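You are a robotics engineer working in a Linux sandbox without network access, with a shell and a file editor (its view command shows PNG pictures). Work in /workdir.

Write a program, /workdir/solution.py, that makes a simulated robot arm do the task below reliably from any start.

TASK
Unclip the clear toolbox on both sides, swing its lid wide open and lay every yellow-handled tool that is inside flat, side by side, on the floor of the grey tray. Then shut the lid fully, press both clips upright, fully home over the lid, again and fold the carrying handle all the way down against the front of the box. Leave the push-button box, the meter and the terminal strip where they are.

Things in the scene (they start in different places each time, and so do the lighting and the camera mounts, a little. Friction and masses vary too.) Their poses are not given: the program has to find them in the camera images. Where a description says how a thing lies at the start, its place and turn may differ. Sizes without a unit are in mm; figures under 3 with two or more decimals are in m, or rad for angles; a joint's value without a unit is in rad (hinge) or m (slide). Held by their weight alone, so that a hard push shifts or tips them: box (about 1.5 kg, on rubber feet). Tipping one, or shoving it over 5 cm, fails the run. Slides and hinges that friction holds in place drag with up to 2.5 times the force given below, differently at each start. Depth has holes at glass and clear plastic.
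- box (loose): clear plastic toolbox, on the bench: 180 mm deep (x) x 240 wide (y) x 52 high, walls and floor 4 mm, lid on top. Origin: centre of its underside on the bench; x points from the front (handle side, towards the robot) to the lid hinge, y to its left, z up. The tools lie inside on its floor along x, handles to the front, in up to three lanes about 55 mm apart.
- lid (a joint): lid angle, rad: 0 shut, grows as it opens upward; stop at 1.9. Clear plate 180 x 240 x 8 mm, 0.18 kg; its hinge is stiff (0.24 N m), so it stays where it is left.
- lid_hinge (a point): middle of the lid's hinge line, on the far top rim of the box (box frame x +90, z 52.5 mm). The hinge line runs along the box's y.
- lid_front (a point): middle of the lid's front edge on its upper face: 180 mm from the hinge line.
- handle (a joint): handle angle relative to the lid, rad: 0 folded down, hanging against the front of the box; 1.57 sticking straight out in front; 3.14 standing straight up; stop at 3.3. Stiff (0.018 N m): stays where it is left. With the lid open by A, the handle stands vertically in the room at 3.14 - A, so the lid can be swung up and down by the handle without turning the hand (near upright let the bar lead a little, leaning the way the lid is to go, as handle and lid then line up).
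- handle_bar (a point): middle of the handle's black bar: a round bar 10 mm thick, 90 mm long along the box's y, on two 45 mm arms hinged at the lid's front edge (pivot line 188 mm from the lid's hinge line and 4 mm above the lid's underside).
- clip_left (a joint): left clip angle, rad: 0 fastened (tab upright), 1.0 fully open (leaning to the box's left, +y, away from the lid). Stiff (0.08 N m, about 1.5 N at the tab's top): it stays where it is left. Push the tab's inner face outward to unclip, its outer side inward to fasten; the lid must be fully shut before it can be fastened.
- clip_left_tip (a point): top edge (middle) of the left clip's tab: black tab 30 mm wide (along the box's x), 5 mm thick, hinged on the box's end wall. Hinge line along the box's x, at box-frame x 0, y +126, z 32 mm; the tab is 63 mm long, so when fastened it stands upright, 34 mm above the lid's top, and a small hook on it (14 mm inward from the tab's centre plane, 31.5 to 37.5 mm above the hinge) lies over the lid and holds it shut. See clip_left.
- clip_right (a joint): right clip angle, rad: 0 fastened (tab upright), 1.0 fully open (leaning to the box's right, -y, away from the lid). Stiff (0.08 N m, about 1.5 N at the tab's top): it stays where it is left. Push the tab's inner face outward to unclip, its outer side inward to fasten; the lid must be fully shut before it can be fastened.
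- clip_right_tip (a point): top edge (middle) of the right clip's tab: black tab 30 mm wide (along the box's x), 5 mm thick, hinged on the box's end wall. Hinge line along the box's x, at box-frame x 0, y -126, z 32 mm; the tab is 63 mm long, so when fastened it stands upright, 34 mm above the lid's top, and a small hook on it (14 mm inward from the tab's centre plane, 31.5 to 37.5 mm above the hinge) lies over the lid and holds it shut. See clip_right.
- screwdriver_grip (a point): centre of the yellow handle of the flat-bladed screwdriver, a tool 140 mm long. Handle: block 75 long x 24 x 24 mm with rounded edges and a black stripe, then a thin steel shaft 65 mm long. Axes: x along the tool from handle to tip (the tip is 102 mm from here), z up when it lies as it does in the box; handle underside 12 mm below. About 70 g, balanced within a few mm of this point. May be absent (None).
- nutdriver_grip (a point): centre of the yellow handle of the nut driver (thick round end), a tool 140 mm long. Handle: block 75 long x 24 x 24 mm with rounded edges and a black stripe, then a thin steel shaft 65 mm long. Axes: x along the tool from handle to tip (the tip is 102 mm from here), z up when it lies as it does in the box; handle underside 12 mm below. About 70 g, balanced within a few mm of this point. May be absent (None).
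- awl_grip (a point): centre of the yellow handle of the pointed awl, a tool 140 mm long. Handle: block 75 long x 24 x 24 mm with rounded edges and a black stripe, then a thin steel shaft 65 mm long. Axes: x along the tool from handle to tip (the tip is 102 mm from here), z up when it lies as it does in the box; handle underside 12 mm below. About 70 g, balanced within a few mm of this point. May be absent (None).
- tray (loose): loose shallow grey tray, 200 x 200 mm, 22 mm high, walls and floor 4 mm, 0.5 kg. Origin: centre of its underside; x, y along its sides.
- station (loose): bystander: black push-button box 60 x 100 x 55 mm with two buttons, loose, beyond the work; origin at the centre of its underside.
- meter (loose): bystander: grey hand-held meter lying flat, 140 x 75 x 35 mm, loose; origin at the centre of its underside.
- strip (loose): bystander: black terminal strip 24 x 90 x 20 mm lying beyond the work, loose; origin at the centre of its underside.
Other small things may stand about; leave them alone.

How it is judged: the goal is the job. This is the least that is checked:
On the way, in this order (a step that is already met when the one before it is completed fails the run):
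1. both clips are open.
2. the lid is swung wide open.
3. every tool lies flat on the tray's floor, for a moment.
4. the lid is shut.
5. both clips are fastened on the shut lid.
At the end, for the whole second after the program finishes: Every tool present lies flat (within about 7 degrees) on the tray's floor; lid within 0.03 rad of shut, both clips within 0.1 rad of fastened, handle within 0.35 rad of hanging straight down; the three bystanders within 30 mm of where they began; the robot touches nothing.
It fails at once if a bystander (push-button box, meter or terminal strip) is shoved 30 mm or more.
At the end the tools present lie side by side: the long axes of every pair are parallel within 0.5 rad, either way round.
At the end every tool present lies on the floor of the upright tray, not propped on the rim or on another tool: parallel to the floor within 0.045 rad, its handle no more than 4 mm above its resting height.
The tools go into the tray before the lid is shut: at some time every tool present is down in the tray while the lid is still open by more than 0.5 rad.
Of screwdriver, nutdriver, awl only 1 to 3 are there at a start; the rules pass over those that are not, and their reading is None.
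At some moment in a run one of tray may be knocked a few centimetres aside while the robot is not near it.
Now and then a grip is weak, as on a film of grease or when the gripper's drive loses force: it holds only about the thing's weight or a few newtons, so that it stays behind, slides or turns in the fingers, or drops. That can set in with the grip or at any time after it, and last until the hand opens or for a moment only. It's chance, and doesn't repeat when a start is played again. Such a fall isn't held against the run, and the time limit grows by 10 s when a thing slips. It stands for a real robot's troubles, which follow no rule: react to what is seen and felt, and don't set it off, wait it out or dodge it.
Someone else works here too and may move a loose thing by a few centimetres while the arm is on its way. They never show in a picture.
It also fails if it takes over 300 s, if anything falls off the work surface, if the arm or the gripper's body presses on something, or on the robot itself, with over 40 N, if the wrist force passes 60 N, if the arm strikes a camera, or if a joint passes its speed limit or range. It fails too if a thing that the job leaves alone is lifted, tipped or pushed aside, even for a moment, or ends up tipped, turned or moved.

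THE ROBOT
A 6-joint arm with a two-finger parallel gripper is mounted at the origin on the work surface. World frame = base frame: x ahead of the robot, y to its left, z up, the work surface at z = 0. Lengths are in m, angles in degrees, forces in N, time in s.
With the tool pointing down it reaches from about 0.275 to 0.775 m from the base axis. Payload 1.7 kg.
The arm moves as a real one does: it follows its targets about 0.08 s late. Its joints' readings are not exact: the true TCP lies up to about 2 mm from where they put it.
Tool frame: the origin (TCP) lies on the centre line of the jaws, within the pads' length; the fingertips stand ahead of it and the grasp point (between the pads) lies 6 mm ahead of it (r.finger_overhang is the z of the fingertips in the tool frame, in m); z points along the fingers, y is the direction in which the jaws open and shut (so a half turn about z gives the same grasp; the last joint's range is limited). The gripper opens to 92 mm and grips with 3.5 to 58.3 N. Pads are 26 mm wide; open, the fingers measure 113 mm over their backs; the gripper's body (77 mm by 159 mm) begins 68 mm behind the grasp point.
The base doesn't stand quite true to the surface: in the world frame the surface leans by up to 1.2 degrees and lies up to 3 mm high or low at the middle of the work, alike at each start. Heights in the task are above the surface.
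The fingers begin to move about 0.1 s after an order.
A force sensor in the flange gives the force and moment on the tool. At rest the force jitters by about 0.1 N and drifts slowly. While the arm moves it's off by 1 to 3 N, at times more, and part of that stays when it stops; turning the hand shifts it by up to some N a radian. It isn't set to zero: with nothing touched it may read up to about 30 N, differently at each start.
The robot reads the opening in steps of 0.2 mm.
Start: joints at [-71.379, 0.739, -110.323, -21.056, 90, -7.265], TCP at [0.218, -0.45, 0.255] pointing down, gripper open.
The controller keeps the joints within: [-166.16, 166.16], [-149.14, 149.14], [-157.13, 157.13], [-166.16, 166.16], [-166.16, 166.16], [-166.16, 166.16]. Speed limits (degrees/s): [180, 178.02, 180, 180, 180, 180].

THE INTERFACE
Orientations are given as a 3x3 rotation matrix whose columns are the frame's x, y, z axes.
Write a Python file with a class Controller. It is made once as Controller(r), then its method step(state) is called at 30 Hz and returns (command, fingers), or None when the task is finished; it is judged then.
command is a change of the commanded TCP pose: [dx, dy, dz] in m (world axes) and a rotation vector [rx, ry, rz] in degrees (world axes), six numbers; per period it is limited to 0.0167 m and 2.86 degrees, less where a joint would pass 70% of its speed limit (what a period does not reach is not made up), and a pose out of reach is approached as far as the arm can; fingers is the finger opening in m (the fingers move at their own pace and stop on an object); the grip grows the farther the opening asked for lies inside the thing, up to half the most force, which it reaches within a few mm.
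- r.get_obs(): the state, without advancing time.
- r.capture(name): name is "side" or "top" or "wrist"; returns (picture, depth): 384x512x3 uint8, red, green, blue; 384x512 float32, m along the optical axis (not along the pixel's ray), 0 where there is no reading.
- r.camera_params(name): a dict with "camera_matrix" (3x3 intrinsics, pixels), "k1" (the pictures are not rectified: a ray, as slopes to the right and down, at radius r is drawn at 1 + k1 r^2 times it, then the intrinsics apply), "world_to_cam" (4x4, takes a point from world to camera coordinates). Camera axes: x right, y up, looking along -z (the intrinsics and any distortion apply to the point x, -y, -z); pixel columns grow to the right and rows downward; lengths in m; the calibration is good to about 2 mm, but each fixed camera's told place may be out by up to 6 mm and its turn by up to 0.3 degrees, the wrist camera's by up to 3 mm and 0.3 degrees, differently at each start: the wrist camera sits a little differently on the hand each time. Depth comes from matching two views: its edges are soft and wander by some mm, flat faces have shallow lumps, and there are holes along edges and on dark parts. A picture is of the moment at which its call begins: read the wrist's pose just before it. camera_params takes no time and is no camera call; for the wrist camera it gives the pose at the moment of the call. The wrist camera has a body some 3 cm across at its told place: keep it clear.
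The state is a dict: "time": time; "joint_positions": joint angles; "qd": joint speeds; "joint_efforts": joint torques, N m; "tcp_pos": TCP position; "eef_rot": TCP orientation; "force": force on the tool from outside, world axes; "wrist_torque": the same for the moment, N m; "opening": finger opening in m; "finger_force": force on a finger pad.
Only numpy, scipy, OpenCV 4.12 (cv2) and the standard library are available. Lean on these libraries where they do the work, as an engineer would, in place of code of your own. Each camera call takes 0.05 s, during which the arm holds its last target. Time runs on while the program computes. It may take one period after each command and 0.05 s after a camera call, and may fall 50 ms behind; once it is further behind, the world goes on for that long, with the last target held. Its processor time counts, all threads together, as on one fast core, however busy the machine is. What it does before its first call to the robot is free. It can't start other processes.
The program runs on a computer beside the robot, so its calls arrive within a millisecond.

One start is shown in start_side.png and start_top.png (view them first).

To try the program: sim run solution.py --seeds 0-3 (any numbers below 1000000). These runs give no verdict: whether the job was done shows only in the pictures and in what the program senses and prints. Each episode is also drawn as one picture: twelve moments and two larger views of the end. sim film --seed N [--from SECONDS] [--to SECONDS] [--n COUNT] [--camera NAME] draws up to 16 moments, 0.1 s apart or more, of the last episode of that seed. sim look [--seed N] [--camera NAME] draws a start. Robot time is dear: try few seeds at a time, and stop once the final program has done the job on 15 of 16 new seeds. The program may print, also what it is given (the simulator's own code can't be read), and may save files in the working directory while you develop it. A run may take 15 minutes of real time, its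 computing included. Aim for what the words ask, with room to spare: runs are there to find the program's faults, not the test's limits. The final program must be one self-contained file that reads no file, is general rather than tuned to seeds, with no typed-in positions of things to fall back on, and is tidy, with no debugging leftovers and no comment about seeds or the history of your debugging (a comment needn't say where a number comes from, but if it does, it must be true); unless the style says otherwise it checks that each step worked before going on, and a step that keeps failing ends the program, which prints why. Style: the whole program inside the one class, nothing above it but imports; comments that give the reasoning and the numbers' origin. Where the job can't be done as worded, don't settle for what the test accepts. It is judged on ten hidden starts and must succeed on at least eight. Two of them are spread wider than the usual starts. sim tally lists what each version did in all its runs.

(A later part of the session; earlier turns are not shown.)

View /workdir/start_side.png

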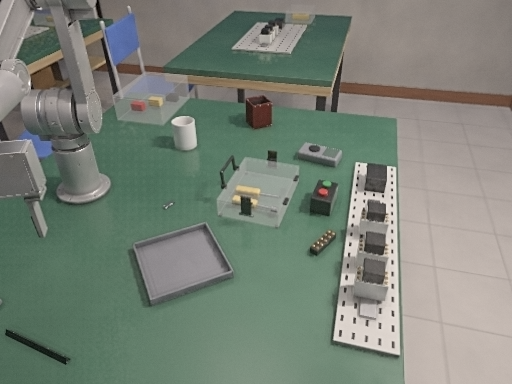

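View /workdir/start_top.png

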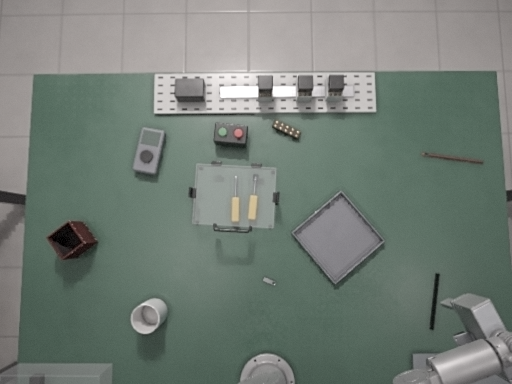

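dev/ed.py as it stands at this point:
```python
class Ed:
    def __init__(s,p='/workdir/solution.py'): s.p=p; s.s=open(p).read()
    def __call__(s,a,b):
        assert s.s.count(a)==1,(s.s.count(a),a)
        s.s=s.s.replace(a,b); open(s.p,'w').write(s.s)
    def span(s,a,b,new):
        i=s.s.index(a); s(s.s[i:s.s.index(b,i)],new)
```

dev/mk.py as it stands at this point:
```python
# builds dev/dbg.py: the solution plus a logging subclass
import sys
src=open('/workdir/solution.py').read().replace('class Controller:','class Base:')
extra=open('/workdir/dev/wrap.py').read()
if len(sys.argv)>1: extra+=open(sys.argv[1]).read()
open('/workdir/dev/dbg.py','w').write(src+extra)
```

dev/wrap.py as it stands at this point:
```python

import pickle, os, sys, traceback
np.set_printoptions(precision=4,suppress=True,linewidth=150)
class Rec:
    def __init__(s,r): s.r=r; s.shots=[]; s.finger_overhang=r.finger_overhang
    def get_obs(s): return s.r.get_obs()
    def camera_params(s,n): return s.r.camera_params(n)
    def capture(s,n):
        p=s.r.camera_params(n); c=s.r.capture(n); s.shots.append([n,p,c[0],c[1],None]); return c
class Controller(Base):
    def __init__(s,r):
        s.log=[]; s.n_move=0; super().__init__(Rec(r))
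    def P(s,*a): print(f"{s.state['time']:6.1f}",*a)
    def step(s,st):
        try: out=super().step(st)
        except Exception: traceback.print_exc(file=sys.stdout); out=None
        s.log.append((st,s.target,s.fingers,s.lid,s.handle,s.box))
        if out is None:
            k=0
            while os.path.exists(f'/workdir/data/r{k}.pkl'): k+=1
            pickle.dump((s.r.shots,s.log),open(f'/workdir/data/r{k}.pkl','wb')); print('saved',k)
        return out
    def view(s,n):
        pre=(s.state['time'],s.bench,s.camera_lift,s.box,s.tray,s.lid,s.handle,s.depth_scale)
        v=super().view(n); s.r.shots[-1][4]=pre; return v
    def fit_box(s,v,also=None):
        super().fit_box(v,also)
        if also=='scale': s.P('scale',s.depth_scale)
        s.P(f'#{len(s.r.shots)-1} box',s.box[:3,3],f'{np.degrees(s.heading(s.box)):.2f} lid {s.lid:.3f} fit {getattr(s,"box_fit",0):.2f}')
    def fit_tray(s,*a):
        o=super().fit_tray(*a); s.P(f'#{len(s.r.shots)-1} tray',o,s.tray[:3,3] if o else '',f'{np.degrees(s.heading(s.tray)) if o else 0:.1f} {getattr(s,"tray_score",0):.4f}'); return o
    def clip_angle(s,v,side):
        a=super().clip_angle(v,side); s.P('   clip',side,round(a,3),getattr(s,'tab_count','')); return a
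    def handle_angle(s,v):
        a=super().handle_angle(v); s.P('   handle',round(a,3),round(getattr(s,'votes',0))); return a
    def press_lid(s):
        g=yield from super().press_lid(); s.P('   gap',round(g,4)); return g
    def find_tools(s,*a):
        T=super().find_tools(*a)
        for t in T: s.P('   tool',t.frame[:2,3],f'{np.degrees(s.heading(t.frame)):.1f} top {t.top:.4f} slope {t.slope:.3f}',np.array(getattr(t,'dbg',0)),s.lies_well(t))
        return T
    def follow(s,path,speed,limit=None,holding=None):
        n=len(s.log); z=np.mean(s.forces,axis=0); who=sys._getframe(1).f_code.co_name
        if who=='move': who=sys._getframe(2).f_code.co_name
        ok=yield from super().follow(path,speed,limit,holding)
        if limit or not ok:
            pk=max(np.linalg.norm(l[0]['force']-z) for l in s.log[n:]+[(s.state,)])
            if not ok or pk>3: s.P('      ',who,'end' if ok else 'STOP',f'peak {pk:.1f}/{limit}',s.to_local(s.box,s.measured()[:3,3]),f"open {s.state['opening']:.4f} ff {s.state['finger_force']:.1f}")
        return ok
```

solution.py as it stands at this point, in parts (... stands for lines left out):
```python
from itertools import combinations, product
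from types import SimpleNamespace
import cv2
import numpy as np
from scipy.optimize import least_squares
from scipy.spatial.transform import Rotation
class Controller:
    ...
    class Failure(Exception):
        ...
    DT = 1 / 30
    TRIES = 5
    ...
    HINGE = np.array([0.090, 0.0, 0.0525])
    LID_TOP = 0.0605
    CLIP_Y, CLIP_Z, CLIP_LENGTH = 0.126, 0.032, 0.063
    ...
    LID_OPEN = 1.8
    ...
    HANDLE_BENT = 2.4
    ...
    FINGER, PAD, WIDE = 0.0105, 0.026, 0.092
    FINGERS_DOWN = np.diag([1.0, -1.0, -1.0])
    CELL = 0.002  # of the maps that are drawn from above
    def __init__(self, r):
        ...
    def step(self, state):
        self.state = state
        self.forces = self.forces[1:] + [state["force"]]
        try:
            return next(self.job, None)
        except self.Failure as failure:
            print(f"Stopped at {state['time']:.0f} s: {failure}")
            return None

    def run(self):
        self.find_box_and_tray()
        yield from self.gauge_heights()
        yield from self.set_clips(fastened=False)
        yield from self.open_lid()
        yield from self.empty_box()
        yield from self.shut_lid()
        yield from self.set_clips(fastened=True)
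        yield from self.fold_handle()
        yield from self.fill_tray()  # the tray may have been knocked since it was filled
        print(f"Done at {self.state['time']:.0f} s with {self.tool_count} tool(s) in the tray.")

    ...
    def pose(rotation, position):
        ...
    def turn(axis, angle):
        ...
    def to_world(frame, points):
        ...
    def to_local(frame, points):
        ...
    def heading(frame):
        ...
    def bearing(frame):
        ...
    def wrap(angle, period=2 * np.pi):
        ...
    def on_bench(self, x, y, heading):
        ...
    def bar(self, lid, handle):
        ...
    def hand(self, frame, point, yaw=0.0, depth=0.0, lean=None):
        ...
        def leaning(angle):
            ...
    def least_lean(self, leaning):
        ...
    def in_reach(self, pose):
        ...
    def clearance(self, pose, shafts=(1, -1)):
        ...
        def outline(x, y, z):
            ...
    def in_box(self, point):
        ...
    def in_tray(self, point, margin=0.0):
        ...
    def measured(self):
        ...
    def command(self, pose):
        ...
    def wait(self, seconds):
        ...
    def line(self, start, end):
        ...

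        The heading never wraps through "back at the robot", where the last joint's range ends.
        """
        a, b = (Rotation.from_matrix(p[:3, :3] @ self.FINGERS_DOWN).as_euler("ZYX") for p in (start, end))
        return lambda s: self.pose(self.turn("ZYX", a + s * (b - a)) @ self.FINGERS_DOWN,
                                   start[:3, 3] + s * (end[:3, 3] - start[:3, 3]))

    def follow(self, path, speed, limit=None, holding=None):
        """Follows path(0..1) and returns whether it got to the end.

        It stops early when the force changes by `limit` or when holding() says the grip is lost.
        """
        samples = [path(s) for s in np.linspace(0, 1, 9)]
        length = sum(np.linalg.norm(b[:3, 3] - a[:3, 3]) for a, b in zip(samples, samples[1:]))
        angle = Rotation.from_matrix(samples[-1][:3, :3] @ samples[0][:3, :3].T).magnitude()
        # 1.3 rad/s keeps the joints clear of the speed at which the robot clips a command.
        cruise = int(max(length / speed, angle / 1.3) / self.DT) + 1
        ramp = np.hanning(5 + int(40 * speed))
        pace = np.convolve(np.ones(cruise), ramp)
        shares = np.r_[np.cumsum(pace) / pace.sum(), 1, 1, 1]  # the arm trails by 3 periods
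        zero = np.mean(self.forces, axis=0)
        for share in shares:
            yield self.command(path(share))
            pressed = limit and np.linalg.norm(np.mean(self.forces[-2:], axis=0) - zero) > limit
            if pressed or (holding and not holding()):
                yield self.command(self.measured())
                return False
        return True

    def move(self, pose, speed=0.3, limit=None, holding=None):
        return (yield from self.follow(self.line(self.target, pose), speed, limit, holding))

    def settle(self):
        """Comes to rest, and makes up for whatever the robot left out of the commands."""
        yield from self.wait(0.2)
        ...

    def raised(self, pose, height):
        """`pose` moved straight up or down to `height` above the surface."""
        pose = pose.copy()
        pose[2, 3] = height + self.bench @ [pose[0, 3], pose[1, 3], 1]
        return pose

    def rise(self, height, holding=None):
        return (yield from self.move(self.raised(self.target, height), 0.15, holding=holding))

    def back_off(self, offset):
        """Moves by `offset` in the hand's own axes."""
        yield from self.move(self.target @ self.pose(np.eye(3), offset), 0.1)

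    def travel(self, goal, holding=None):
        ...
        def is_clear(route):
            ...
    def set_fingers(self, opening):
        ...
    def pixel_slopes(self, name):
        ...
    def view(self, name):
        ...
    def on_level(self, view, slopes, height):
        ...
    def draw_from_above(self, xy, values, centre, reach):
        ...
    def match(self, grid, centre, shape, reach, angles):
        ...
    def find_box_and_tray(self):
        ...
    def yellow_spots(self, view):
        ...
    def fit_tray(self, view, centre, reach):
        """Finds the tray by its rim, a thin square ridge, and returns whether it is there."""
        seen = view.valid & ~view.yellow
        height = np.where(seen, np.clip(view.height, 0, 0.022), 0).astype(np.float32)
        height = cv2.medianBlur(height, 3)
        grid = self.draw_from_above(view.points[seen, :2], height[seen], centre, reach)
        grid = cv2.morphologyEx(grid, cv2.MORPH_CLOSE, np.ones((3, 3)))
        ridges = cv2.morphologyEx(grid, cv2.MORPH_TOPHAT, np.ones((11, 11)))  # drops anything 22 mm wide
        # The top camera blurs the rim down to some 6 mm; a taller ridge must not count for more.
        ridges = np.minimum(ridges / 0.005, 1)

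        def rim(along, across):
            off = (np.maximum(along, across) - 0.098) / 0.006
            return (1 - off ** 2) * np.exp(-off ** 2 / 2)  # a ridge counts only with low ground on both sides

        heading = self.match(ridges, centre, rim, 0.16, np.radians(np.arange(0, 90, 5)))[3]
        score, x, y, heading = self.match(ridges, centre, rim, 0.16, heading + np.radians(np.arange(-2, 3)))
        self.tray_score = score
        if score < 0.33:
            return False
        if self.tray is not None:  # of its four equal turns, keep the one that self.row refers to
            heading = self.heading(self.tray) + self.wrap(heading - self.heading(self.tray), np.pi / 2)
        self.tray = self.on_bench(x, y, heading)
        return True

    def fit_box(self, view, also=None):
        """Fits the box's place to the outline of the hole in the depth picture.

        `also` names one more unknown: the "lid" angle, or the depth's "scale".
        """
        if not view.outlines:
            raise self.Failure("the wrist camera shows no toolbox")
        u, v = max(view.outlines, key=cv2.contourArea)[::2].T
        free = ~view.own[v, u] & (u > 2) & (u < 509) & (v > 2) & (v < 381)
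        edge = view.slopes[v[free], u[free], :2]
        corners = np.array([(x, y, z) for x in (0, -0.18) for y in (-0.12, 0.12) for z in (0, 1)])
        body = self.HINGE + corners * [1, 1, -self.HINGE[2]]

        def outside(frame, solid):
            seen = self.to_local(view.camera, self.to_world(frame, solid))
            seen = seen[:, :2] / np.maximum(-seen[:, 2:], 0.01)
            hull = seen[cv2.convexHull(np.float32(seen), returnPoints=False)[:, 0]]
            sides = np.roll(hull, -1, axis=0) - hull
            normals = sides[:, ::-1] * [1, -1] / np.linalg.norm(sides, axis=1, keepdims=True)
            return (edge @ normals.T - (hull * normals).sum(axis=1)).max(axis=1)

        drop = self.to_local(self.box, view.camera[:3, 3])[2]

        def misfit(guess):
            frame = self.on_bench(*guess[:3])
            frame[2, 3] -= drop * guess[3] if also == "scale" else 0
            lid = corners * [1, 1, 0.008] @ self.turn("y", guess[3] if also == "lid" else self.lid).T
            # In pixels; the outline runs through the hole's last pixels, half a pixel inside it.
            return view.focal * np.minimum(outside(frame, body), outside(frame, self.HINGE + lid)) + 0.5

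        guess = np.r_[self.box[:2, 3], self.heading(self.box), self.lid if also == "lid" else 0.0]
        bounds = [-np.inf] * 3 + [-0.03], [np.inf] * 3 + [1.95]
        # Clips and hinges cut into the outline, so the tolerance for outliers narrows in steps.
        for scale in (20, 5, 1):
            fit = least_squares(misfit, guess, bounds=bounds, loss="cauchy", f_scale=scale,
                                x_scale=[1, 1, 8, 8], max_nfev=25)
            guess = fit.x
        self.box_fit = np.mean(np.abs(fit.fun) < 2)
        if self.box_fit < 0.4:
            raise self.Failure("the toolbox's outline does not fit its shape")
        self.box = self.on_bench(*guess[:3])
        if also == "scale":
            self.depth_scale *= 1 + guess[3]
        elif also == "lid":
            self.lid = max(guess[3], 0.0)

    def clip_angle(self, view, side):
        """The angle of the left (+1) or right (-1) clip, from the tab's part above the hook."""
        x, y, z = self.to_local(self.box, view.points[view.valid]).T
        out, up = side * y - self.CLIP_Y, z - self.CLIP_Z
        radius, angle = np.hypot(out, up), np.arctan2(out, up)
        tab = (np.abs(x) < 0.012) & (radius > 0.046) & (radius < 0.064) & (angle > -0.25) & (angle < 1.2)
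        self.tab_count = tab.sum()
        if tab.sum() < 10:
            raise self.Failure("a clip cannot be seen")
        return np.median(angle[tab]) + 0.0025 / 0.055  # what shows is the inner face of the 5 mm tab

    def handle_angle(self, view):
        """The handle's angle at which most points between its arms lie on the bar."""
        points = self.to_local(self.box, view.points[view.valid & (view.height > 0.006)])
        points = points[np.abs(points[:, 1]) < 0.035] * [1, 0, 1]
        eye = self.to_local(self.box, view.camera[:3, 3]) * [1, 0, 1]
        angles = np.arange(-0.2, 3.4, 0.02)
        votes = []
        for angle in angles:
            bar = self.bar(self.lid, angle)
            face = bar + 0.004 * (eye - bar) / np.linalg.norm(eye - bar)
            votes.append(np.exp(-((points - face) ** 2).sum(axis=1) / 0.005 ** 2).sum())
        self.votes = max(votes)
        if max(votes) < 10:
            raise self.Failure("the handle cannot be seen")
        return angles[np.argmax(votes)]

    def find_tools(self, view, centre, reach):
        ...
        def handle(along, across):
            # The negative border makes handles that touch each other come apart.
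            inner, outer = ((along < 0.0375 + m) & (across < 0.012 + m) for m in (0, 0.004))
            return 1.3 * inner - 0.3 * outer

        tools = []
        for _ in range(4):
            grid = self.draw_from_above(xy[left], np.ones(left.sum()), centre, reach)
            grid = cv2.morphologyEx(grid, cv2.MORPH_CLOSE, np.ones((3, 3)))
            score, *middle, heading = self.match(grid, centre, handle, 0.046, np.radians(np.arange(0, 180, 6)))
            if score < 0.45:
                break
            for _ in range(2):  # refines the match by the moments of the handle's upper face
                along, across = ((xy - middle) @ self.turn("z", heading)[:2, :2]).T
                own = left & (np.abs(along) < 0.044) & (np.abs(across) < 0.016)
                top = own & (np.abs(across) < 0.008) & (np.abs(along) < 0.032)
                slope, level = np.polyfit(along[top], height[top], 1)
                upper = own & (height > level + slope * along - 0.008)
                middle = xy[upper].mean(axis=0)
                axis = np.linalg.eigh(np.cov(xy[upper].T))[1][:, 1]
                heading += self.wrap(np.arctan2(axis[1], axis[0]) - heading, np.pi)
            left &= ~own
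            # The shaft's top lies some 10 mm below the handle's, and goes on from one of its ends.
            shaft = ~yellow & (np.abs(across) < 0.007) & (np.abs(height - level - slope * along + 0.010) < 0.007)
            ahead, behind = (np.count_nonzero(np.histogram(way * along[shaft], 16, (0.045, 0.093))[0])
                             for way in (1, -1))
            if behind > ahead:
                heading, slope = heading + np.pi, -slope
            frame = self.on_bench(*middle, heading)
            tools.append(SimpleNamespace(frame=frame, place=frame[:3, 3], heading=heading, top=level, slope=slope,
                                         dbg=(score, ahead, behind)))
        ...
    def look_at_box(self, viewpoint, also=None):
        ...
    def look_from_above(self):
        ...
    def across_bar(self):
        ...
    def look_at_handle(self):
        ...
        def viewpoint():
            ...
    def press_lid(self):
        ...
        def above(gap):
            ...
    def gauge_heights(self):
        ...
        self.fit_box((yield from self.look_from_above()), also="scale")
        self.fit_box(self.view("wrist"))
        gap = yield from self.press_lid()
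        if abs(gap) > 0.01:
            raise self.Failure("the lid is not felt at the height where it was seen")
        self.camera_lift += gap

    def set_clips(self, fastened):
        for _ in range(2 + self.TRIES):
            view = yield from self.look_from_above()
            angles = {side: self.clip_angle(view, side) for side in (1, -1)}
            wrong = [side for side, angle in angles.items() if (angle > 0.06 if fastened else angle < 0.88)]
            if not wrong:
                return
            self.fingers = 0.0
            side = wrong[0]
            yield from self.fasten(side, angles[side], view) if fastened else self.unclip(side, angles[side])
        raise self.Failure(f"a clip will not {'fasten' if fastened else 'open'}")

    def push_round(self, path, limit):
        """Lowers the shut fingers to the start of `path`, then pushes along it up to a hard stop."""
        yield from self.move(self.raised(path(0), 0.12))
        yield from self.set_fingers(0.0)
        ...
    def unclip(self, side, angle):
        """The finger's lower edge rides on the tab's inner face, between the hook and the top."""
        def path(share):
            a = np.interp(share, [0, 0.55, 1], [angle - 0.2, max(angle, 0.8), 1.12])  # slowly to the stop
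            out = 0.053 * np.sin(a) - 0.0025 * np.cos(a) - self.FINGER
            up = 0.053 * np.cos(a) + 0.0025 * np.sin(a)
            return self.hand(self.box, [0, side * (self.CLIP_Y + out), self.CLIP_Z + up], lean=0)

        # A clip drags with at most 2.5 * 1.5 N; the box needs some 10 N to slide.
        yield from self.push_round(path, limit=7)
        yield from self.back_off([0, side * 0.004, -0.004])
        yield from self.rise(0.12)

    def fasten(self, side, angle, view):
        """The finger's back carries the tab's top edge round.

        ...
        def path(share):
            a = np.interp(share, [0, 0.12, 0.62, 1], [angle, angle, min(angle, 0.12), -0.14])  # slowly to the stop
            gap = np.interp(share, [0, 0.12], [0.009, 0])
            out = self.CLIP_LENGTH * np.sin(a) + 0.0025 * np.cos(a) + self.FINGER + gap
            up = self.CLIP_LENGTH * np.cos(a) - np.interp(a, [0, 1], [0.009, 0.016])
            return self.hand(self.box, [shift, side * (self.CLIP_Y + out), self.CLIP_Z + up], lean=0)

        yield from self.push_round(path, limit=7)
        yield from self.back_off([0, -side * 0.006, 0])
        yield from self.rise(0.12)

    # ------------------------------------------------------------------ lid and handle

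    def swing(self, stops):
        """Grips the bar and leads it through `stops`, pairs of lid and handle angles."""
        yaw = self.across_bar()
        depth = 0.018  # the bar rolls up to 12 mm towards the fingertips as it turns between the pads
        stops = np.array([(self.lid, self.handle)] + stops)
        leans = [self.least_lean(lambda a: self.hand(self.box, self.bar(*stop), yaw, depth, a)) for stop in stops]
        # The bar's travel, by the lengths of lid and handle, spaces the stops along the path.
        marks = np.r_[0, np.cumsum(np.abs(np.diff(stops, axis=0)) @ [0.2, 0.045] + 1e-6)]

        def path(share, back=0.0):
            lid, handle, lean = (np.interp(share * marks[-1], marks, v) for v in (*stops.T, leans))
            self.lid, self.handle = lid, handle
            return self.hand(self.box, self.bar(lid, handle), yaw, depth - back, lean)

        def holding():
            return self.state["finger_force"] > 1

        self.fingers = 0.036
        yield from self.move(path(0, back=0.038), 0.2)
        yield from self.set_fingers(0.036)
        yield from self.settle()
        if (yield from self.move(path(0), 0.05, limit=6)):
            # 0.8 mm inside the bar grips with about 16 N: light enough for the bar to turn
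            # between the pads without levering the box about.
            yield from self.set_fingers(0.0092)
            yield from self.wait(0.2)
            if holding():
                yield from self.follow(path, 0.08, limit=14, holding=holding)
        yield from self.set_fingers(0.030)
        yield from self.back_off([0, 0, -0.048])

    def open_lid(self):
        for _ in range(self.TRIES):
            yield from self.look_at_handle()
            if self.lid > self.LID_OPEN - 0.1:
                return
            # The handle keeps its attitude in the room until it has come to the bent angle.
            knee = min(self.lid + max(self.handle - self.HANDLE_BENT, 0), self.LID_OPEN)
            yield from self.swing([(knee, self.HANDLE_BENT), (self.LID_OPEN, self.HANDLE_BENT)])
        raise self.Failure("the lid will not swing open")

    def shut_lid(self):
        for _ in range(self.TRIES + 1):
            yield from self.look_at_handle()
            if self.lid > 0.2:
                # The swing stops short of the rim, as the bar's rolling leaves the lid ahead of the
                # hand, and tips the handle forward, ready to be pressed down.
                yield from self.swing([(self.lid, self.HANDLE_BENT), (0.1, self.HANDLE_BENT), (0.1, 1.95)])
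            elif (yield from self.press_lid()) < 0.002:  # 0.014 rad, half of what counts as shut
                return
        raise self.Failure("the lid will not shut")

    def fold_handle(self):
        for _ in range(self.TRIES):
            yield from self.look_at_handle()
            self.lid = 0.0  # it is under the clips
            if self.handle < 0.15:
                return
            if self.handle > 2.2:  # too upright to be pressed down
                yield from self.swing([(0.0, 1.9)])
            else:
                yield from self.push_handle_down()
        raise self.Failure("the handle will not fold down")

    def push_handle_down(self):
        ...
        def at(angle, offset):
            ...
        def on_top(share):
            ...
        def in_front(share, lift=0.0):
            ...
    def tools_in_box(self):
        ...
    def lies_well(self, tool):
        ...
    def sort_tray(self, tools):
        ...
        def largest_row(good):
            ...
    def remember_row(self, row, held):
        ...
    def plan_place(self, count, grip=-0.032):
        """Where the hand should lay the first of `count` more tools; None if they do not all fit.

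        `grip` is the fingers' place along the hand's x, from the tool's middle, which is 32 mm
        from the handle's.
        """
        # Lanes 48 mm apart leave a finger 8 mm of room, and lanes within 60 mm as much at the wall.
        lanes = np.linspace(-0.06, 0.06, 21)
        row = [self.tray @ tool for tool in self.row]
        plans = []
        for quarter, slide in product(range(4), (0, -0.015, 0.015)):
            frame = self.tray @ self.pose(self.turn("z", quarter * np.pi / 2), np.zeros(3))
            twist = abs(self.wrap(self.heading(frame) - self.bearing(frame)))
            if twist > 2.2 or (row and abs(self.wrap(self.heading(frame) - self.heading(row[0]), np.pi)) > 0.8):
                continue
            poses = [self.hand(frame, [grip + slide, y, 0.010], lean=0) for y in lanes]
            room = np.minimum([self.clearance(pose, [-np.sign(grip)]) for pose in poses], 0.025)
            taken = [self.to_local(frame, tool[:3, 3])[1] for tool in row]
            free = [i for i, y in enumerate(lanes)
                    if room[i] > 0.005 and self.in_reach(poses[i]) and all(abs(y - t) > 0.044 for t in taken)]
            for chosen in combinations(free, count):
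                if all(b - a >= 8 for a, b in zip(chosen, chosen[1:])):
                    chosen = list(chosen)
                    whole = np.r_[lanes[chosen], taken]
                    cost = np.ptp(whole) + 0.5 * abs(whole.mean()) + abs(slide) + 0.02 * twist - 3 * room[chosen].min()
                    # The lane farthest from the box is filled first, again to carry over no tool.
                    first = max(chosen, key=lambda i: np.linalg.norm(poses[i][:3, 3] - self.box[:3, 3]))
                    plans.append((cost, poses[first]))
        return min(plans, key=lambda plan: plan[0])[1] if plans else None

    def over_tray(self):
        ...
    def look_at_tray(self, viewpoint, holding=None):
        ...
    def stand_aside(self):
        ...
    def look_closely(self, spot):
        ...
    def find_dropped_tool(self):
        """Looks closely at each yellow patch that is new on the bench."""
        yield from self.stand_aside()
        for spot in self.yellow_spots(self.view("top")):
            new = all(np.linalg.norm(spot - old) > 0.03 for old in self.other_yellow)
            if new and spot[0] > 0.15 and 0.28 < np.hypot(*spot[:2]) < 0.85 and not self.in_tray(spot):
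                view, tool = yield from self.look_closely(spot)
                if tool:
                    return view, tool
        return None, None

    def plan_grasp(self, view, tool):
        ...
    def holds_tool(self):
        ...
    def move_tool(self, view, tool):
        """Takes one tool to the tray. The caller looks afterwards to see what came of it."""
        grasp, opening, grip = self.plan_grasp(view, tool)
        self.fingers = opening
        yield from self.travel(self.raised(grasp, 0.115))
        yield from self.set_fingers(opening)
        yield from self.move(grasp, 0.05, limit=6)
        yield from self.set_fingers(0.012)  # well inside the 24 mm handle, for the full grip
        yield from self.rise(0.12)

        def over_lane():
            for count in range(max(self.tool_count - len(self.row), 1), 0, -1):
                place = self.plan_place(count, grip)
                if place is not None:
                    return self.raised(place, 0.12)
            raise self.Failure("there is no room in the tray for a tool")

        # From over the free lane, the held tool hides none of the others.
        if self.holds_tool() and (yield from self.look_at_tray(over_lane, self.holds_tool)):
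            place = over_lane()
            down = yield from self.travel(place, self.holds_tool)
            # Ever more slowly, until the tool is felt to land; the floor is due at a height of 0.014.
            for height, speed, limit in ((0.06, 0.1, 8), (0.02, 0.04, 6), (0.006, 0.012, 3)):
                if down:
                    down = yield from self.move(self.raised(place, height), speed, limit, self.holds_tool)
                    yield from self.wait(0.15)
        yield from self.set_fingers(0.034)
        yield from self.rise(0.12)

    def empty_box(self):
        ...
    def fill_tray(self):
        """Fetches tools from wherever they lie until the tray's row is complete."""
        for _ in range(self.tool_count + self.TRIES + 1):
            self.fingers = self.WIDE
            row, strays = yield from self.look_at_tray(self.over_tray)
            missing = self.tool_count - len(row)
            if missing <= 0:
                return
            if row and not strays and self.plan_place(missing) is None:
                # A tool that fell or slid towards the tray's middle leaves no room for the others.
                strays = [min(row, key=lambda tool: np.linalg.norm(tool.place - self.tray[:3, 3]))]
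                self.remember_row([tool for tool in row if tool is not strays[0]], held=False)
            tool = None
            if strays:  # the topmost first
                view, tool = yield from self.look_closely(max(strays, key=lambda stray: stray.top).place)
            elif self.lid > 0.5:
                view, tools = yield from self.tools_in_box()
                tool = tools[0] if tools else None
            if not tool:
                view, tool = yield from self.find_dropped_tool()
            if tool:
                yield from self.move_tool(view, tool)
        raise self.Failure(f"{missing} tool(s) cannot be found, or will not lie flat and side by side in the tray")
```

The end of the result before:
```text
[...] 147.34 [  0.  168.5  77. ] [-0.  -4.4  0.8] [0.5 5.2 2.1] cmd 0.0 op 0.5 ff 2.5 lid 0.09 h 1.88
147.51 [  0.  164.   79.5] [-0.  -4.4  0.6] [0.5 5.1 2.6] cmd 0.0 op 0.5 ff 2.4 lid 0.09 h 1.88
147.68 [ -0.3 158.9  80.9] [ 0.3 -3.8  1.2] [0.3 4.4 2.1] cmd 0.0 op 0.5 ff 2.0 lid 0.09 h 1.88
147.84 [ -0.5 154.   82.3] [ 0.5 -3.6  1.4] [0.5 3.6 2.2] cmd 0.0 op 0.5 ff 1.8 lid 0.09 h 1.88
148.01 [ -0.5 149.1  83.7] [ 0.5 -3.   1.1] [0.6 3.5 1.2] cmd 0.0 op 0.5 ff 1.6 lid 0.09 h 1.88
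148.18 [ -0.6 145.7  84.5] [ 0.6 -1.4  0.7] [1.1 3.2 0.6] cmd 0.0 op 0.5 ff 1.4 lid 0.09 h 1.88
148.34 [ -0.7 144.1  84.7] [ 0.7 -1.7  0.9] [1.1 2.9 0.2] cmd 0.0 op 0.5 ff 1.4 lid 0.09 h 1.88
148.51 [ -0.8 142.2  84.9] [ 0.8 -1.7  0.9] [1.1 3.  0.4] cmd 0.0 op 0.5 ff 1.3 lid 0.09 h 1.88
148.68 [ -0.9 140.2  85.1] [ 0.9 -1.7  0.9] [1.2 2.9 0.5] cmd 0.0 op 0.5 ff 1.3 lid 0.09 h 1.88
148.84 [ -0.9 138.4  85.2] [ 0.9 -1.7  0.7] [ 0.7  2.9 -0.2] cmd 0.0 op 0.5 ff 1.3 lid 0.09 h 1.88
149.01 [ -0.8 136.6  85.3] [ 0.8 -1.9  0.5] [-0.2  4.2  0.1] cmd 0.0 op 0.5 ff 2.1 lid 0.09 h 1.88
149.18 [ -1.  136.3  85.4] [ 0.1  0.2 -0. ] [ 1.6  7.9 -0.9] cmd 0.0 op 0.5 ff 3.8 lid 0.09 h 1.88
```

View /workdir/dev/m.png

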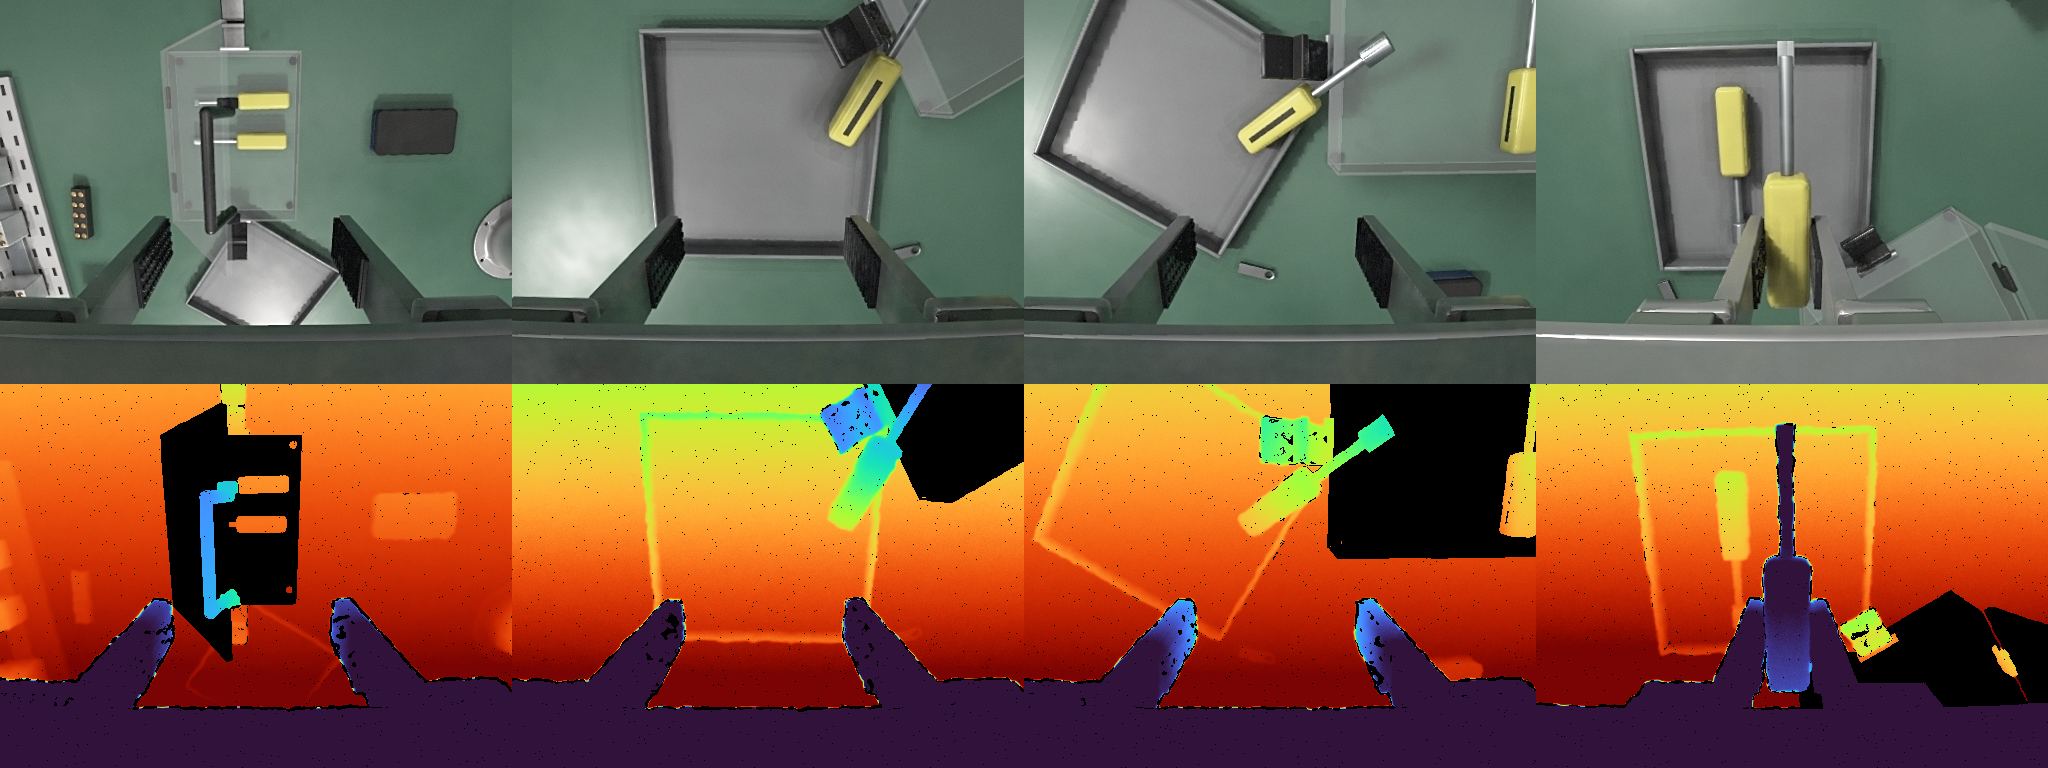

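```bash
cd /workdir/dev; python3 - <<'E'
from ed import Ed
e=Ed()
e('        self.tray_score = score\n','')
e('''        self.box_fit = np.mean(np.abs(fit.fun) < 2)
        if self.box_fit < 0.4:''','''        if np.mean(np.abs(fit.fun) < 3) < 0.4:''')
e('        self.tab_count = tab.sum()\n','')
e('        self.votes = max(votes)\n','')
e(''', slope=slope,
                                         dbg=(score, ahead, behind)))''',', slope=slope))')
e('''            elif (yield from self.press_lid()) < 0.002:  # 0.014 rad, half of what counts as shut
                return
''','''            elif (yield from self.press_lid()) < 0.002:  # 0.014 rad, half of what counts as shut
                self.lid = 0.0
                return
''')
e.span('    def follow(self','    def move(self','''    def follow(self, path, speed, limit=np.inf, holding=None):
        """Follows path(0..1) and returns whether it got to the end.

        It stops early when holding() says that the grip is lost, or when the force changes by `limit`
        (one value, or several spread along the path). Only the change counts, as the sensor has no zero.
        """
        samples = [path(s) for s in np.linspace(0, 1, 9)]
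        length = sum(np.linalg.norm(b[:3, 3] - a[:3, 3]) for a, b in zip(samples, samples[1:]))
        angle = Rotation.from_matrix(samples[-1][:3, :3] @ samples[0][:3, :3].T).magnitude()
        # The robot clips a turn of over 1.5 rad/s.
        cruise = int(max(length / speed, angle / 1.3) / self.DT) + 1
        pace = np.convolve(np.ones(cruise), np.hanning(5 + int(40 * speed)))  # eases in and out
        shares = np.r_[np.cumsum(pace) / pace.sum(), 1, 1, 1]  # the arm trails by up to 3 periods
        limits = np.interp(shares, np.linspace(0, 1, np.size(limit)), np.atleast_1d(limit))
        zero = np.mean(self.forces, axis=0)
        for share, most in zip(shares, limits):
            yield self.command(path(share))
            if np.linalg.norm(np.mean(self.forces[-2:], axis=0) - zero) > most:
                yield self.command(self.measured())  # takes back the lead, which would add to the force
                return False
            if holding and not holding():
                return False
        return True

''')
e('def move(self, pose, speed=0.3, limit=None, holding=None):','def move(self, pose, speed=0.3, limit=np.inf, holding=None):')
e('''    def rise(self, height, holding=None):
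        return (yield from self.move(self.raised(self.target, height), 0.15, holding=holding))
''','''    def rise(self, height):
        yield from self.move(self.raised(self.target, height), 0.15)
''')
e('''            out = 0.053 * np.sin(a) - 0.0025 * np.cos(a) - self.FINGER
            up = 0.053 * np.cos(a) + 0.0025 * np.sin(a)''','''            out = 0.055 * np.sin(a) - 0.0025 * np.cos(a) - self.FINGER
            up = 0.055 * np.cos(a) + 0.0025 * np.sin(a)''')
e('''        # A clip drags with at most 2.5 * 1.5 N; the box needs some 10 N to slide.
        yield from self.push_round(path, limit=7)
''','''        # A clip drags with up to 2.5 * 1.5 N, and the box weighs 15 N; the limit lies between.
        yield from self.push_round(path, limit=8)
''')
e('''        yield from self.push_round(path, limit=7)
''','''        # While the tab leans, the finger has a short lever and needs about twice the clip's drag.
        yield from self.push_round(path, limit=(11, 11, 7, 7))
''')
e('''    def set_clips(self, fastened):
        for _ in range(2 + self.TRIES):
            view = yield from self.look_from_above()
            angles = {side: self.clip_angle(view, side) for side in (1, -1)}
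            wrong = [side for side, angle in angles.items() if (angle > 0.06 if fastened else angle < 0.88)]
            if not wrong:
                return
            self.fingers = 0.0
            side = wrong[0]
''','''    def set_clips(self, fastened):
        for _ in range(2 + self.TRIES):
            view = yield from self.look_from_above()
            angles = {side: self.clip_angle(view, side) for side in (1, -1)}
            wrong = [side for side, angle in angles.items() if (angle > 0.06 if fastened else angle < 0.85)]
            if not wrong:
                self.say(f"clips at {angles[1]:.2f} and {angles[-1]:.2f} rad")
                return
            self.fingers = 0.0
            side = wrong[0]
''')
e('''            print(f"Stopped at {state['time']:.0f} s: {failure}")
            return None
''','''            self.say(f"stopped: {failure}")
            return None

    def say(self, message):
        print(f"{self.state['time']:5.1f} s  {message}")
''')
e('''        print(f"Done at {self.state['time']:.0f} s with {self.tool_count} tool(s) in the tray.")''','''        self.say(f"done, with {self.tool_count} tool(s) flat and side by side in the tray")''')
e('''            if self.lid > self.LID_OPEN - 0.1:
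''','''            if self.lid > self.LID_OPEN - 0.1:
                self.say(f"lid open to {self.lid:.2f} rad")
''')
e('''                self.lid = 0.0
                return
''','''                self.lid = 0.0
                self.say("lid shut")
                return
''')
e('''            if self.handle < 0.15:
''','''            if self.handle < 0.15:
                self.say(f"handle down at {self.handle:.2f} rad")
''')
e('the bar rolls up to 12 mm towards','the bar rolls up to 11 mm towards')
e('grips with about 16 N','grips with about 15 N')
e('''            if holding():
                yield from self.follow(path, 0.08, limit=14, holding=holding)
''','''            if not (holding() and (yield from self.follow(path, 0.08, limit=14, holding=holding))):
                self.say("the swing met too much force" if holding() else "lost the grip on the handle")
''')
e('''        yield from self.set_fingers(0.034)
''','''        if not self.holds_tool():
            self.say("lost the grip on a tool")
        yield from self.set_fingers(0.034)
''')
e('''            if strays:  # the topmost first
''','''            if strays:  # the topmost first
                self.say("a tool at the tray must be laid anew")
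''')
e('''        """Looks closely at each yellow patch that is new on the bench."""
''','''        """Looks closely at each yellow patch that is new on the bench."""
        self.say("searching the bench for a tool")
''')
e('product(range(4), (0, -0.015, 0.015))','product(range(4), (0, -0.012, 0.012))')
w=Ed('wrap.py')
w('limit=None','limit=np.inf');w('if limit or not ok','if np.max(limit)<99 or not ok')
E
cd ..; python3 -c "
import numpy as np
print(np.interp([0,.5,1],np.linspace(0,1,1),[np.inf]))
import pickle,glob,cv2
for f in sorted(glob.glob('data/r[2-7].pkl')):
    S=pickle.load(open(f,'rb'))[0]
    for k in (8,9):
        c=S[k][2].astype('f4');r,g,b=c.transpose(2,0,1);y=(g-b-4)/(r+g+b+1)
        m=cv2.erode(np.uint8((y>.02)&(r>.9*g)),np.ones((5,5)))>0
        if m.sum()>200:print(f,k,np.percentile(y[m],[1,50]).round(3),np.percentile((r/(g+1e-3))[m],[1,50]).round(3),c[m].mean(0))
"
cat > dev/near.py <<'E'
_i=Controller.run
def run(s):
    s.find_box_and_tray()
    for r in (0.345,0.30):
        F=s.on_bench(r*np.cos(.3),r*np.sin(.3),.3)
        p=s.hand(F,[0,0,.018]); yield from s.move(s.raised(p,.15)); yield from s.settle()
        ok=yield from s.move(p,.06,limit=8); yield from s.wait(.3)
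        s.P(r,ok,p[:3,2],s.measured()[:3,3]-p[:3,3],s.state['joint_positions']); yield from s.rise(.15)
Controller.run=run
E
python3 dev/mk.py dev/near.py; cp dev/dbg.py dev/dbg_near.py; sim run dev/dbg_near.py --seeds 101
```

```text
[inf inf inf]
data/r2.pkl 8 [0.025 0.137] [0.917 1.153] [169.27472 151.5577   97.35439]
data/r2.pkl 9 [0.025 0.142] [0.915 1.16 ] [139.67351 123.38952  75.68227]
data/r3.pkl 8 [0.067 0.137] [1.    1.127] [163.24493  146.5295    89.793526]
data/r3.pkl 9 [0.035 0.132] [0.941 1.13 ] [117.47147 105.14189  65.01623]
data/r4.pkl 8 [0.061 0.146] [0.965 1.107] [196.69395 179.49524 107.98938]
data/r4.pkl 9 [0.032 0.152] [0.957 1.13 ] [151.21014  135.23181   78.241516]
data/r5.pkl 8 [0.093 0.142] [1.007 1.09 ] [183.42259 169.47571 102.8678 ]
data/r5.pkl 9 [0.07  0.147] [0.963 1.096] [163.14081 150.39659  89.34928]
data/r6.pkl 8 [0.048 0.147] [0.943 1.03 ] [192.51335 187.28287 115.38973]
data/r6.pkl 9 [0.079 0.154] [0.945 1.027] [207.33836 203.12247 121.33836]
data/r7.pkl 8 [0.024 0.13 ] [0.921 1.077] [171.69585 162.43019 106.34879]
data/r7.pkl 9 [0.068 0.146] [0.975 1.102] [188.19205 172.71678 103.27682]
seed 101: ran (14.02 s, 0.67 s of it while the program computed)
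  peaks (forces smoothed over 0.04 s; joint_speed as a share of its limit): {'wrist_N': 0.93, 'joint_speed': 0.35}
  printed:
       0.0 #0 tray True [0.568 0.102 0.002] 23.0 0.0000
       6.2 0.345 True [-0.004  -0.0064 -1.    ] [-0.0001 -0.0003  0.0002] [   6.8159   19.3267 -153.9779  -83.0462   89.6687  -10.366 ]
      11.4 0.3 True [-0.1699 -0.0577 -0.9838] [-0.0004 -0.0003  0.0001] [   6.6365    6.5047 -154.5124  -60.8935   87.8411  -10.3397]
    saved 8
seed 101 drawn, picture: /workdir/pics/film_18_101.png
1 run
```

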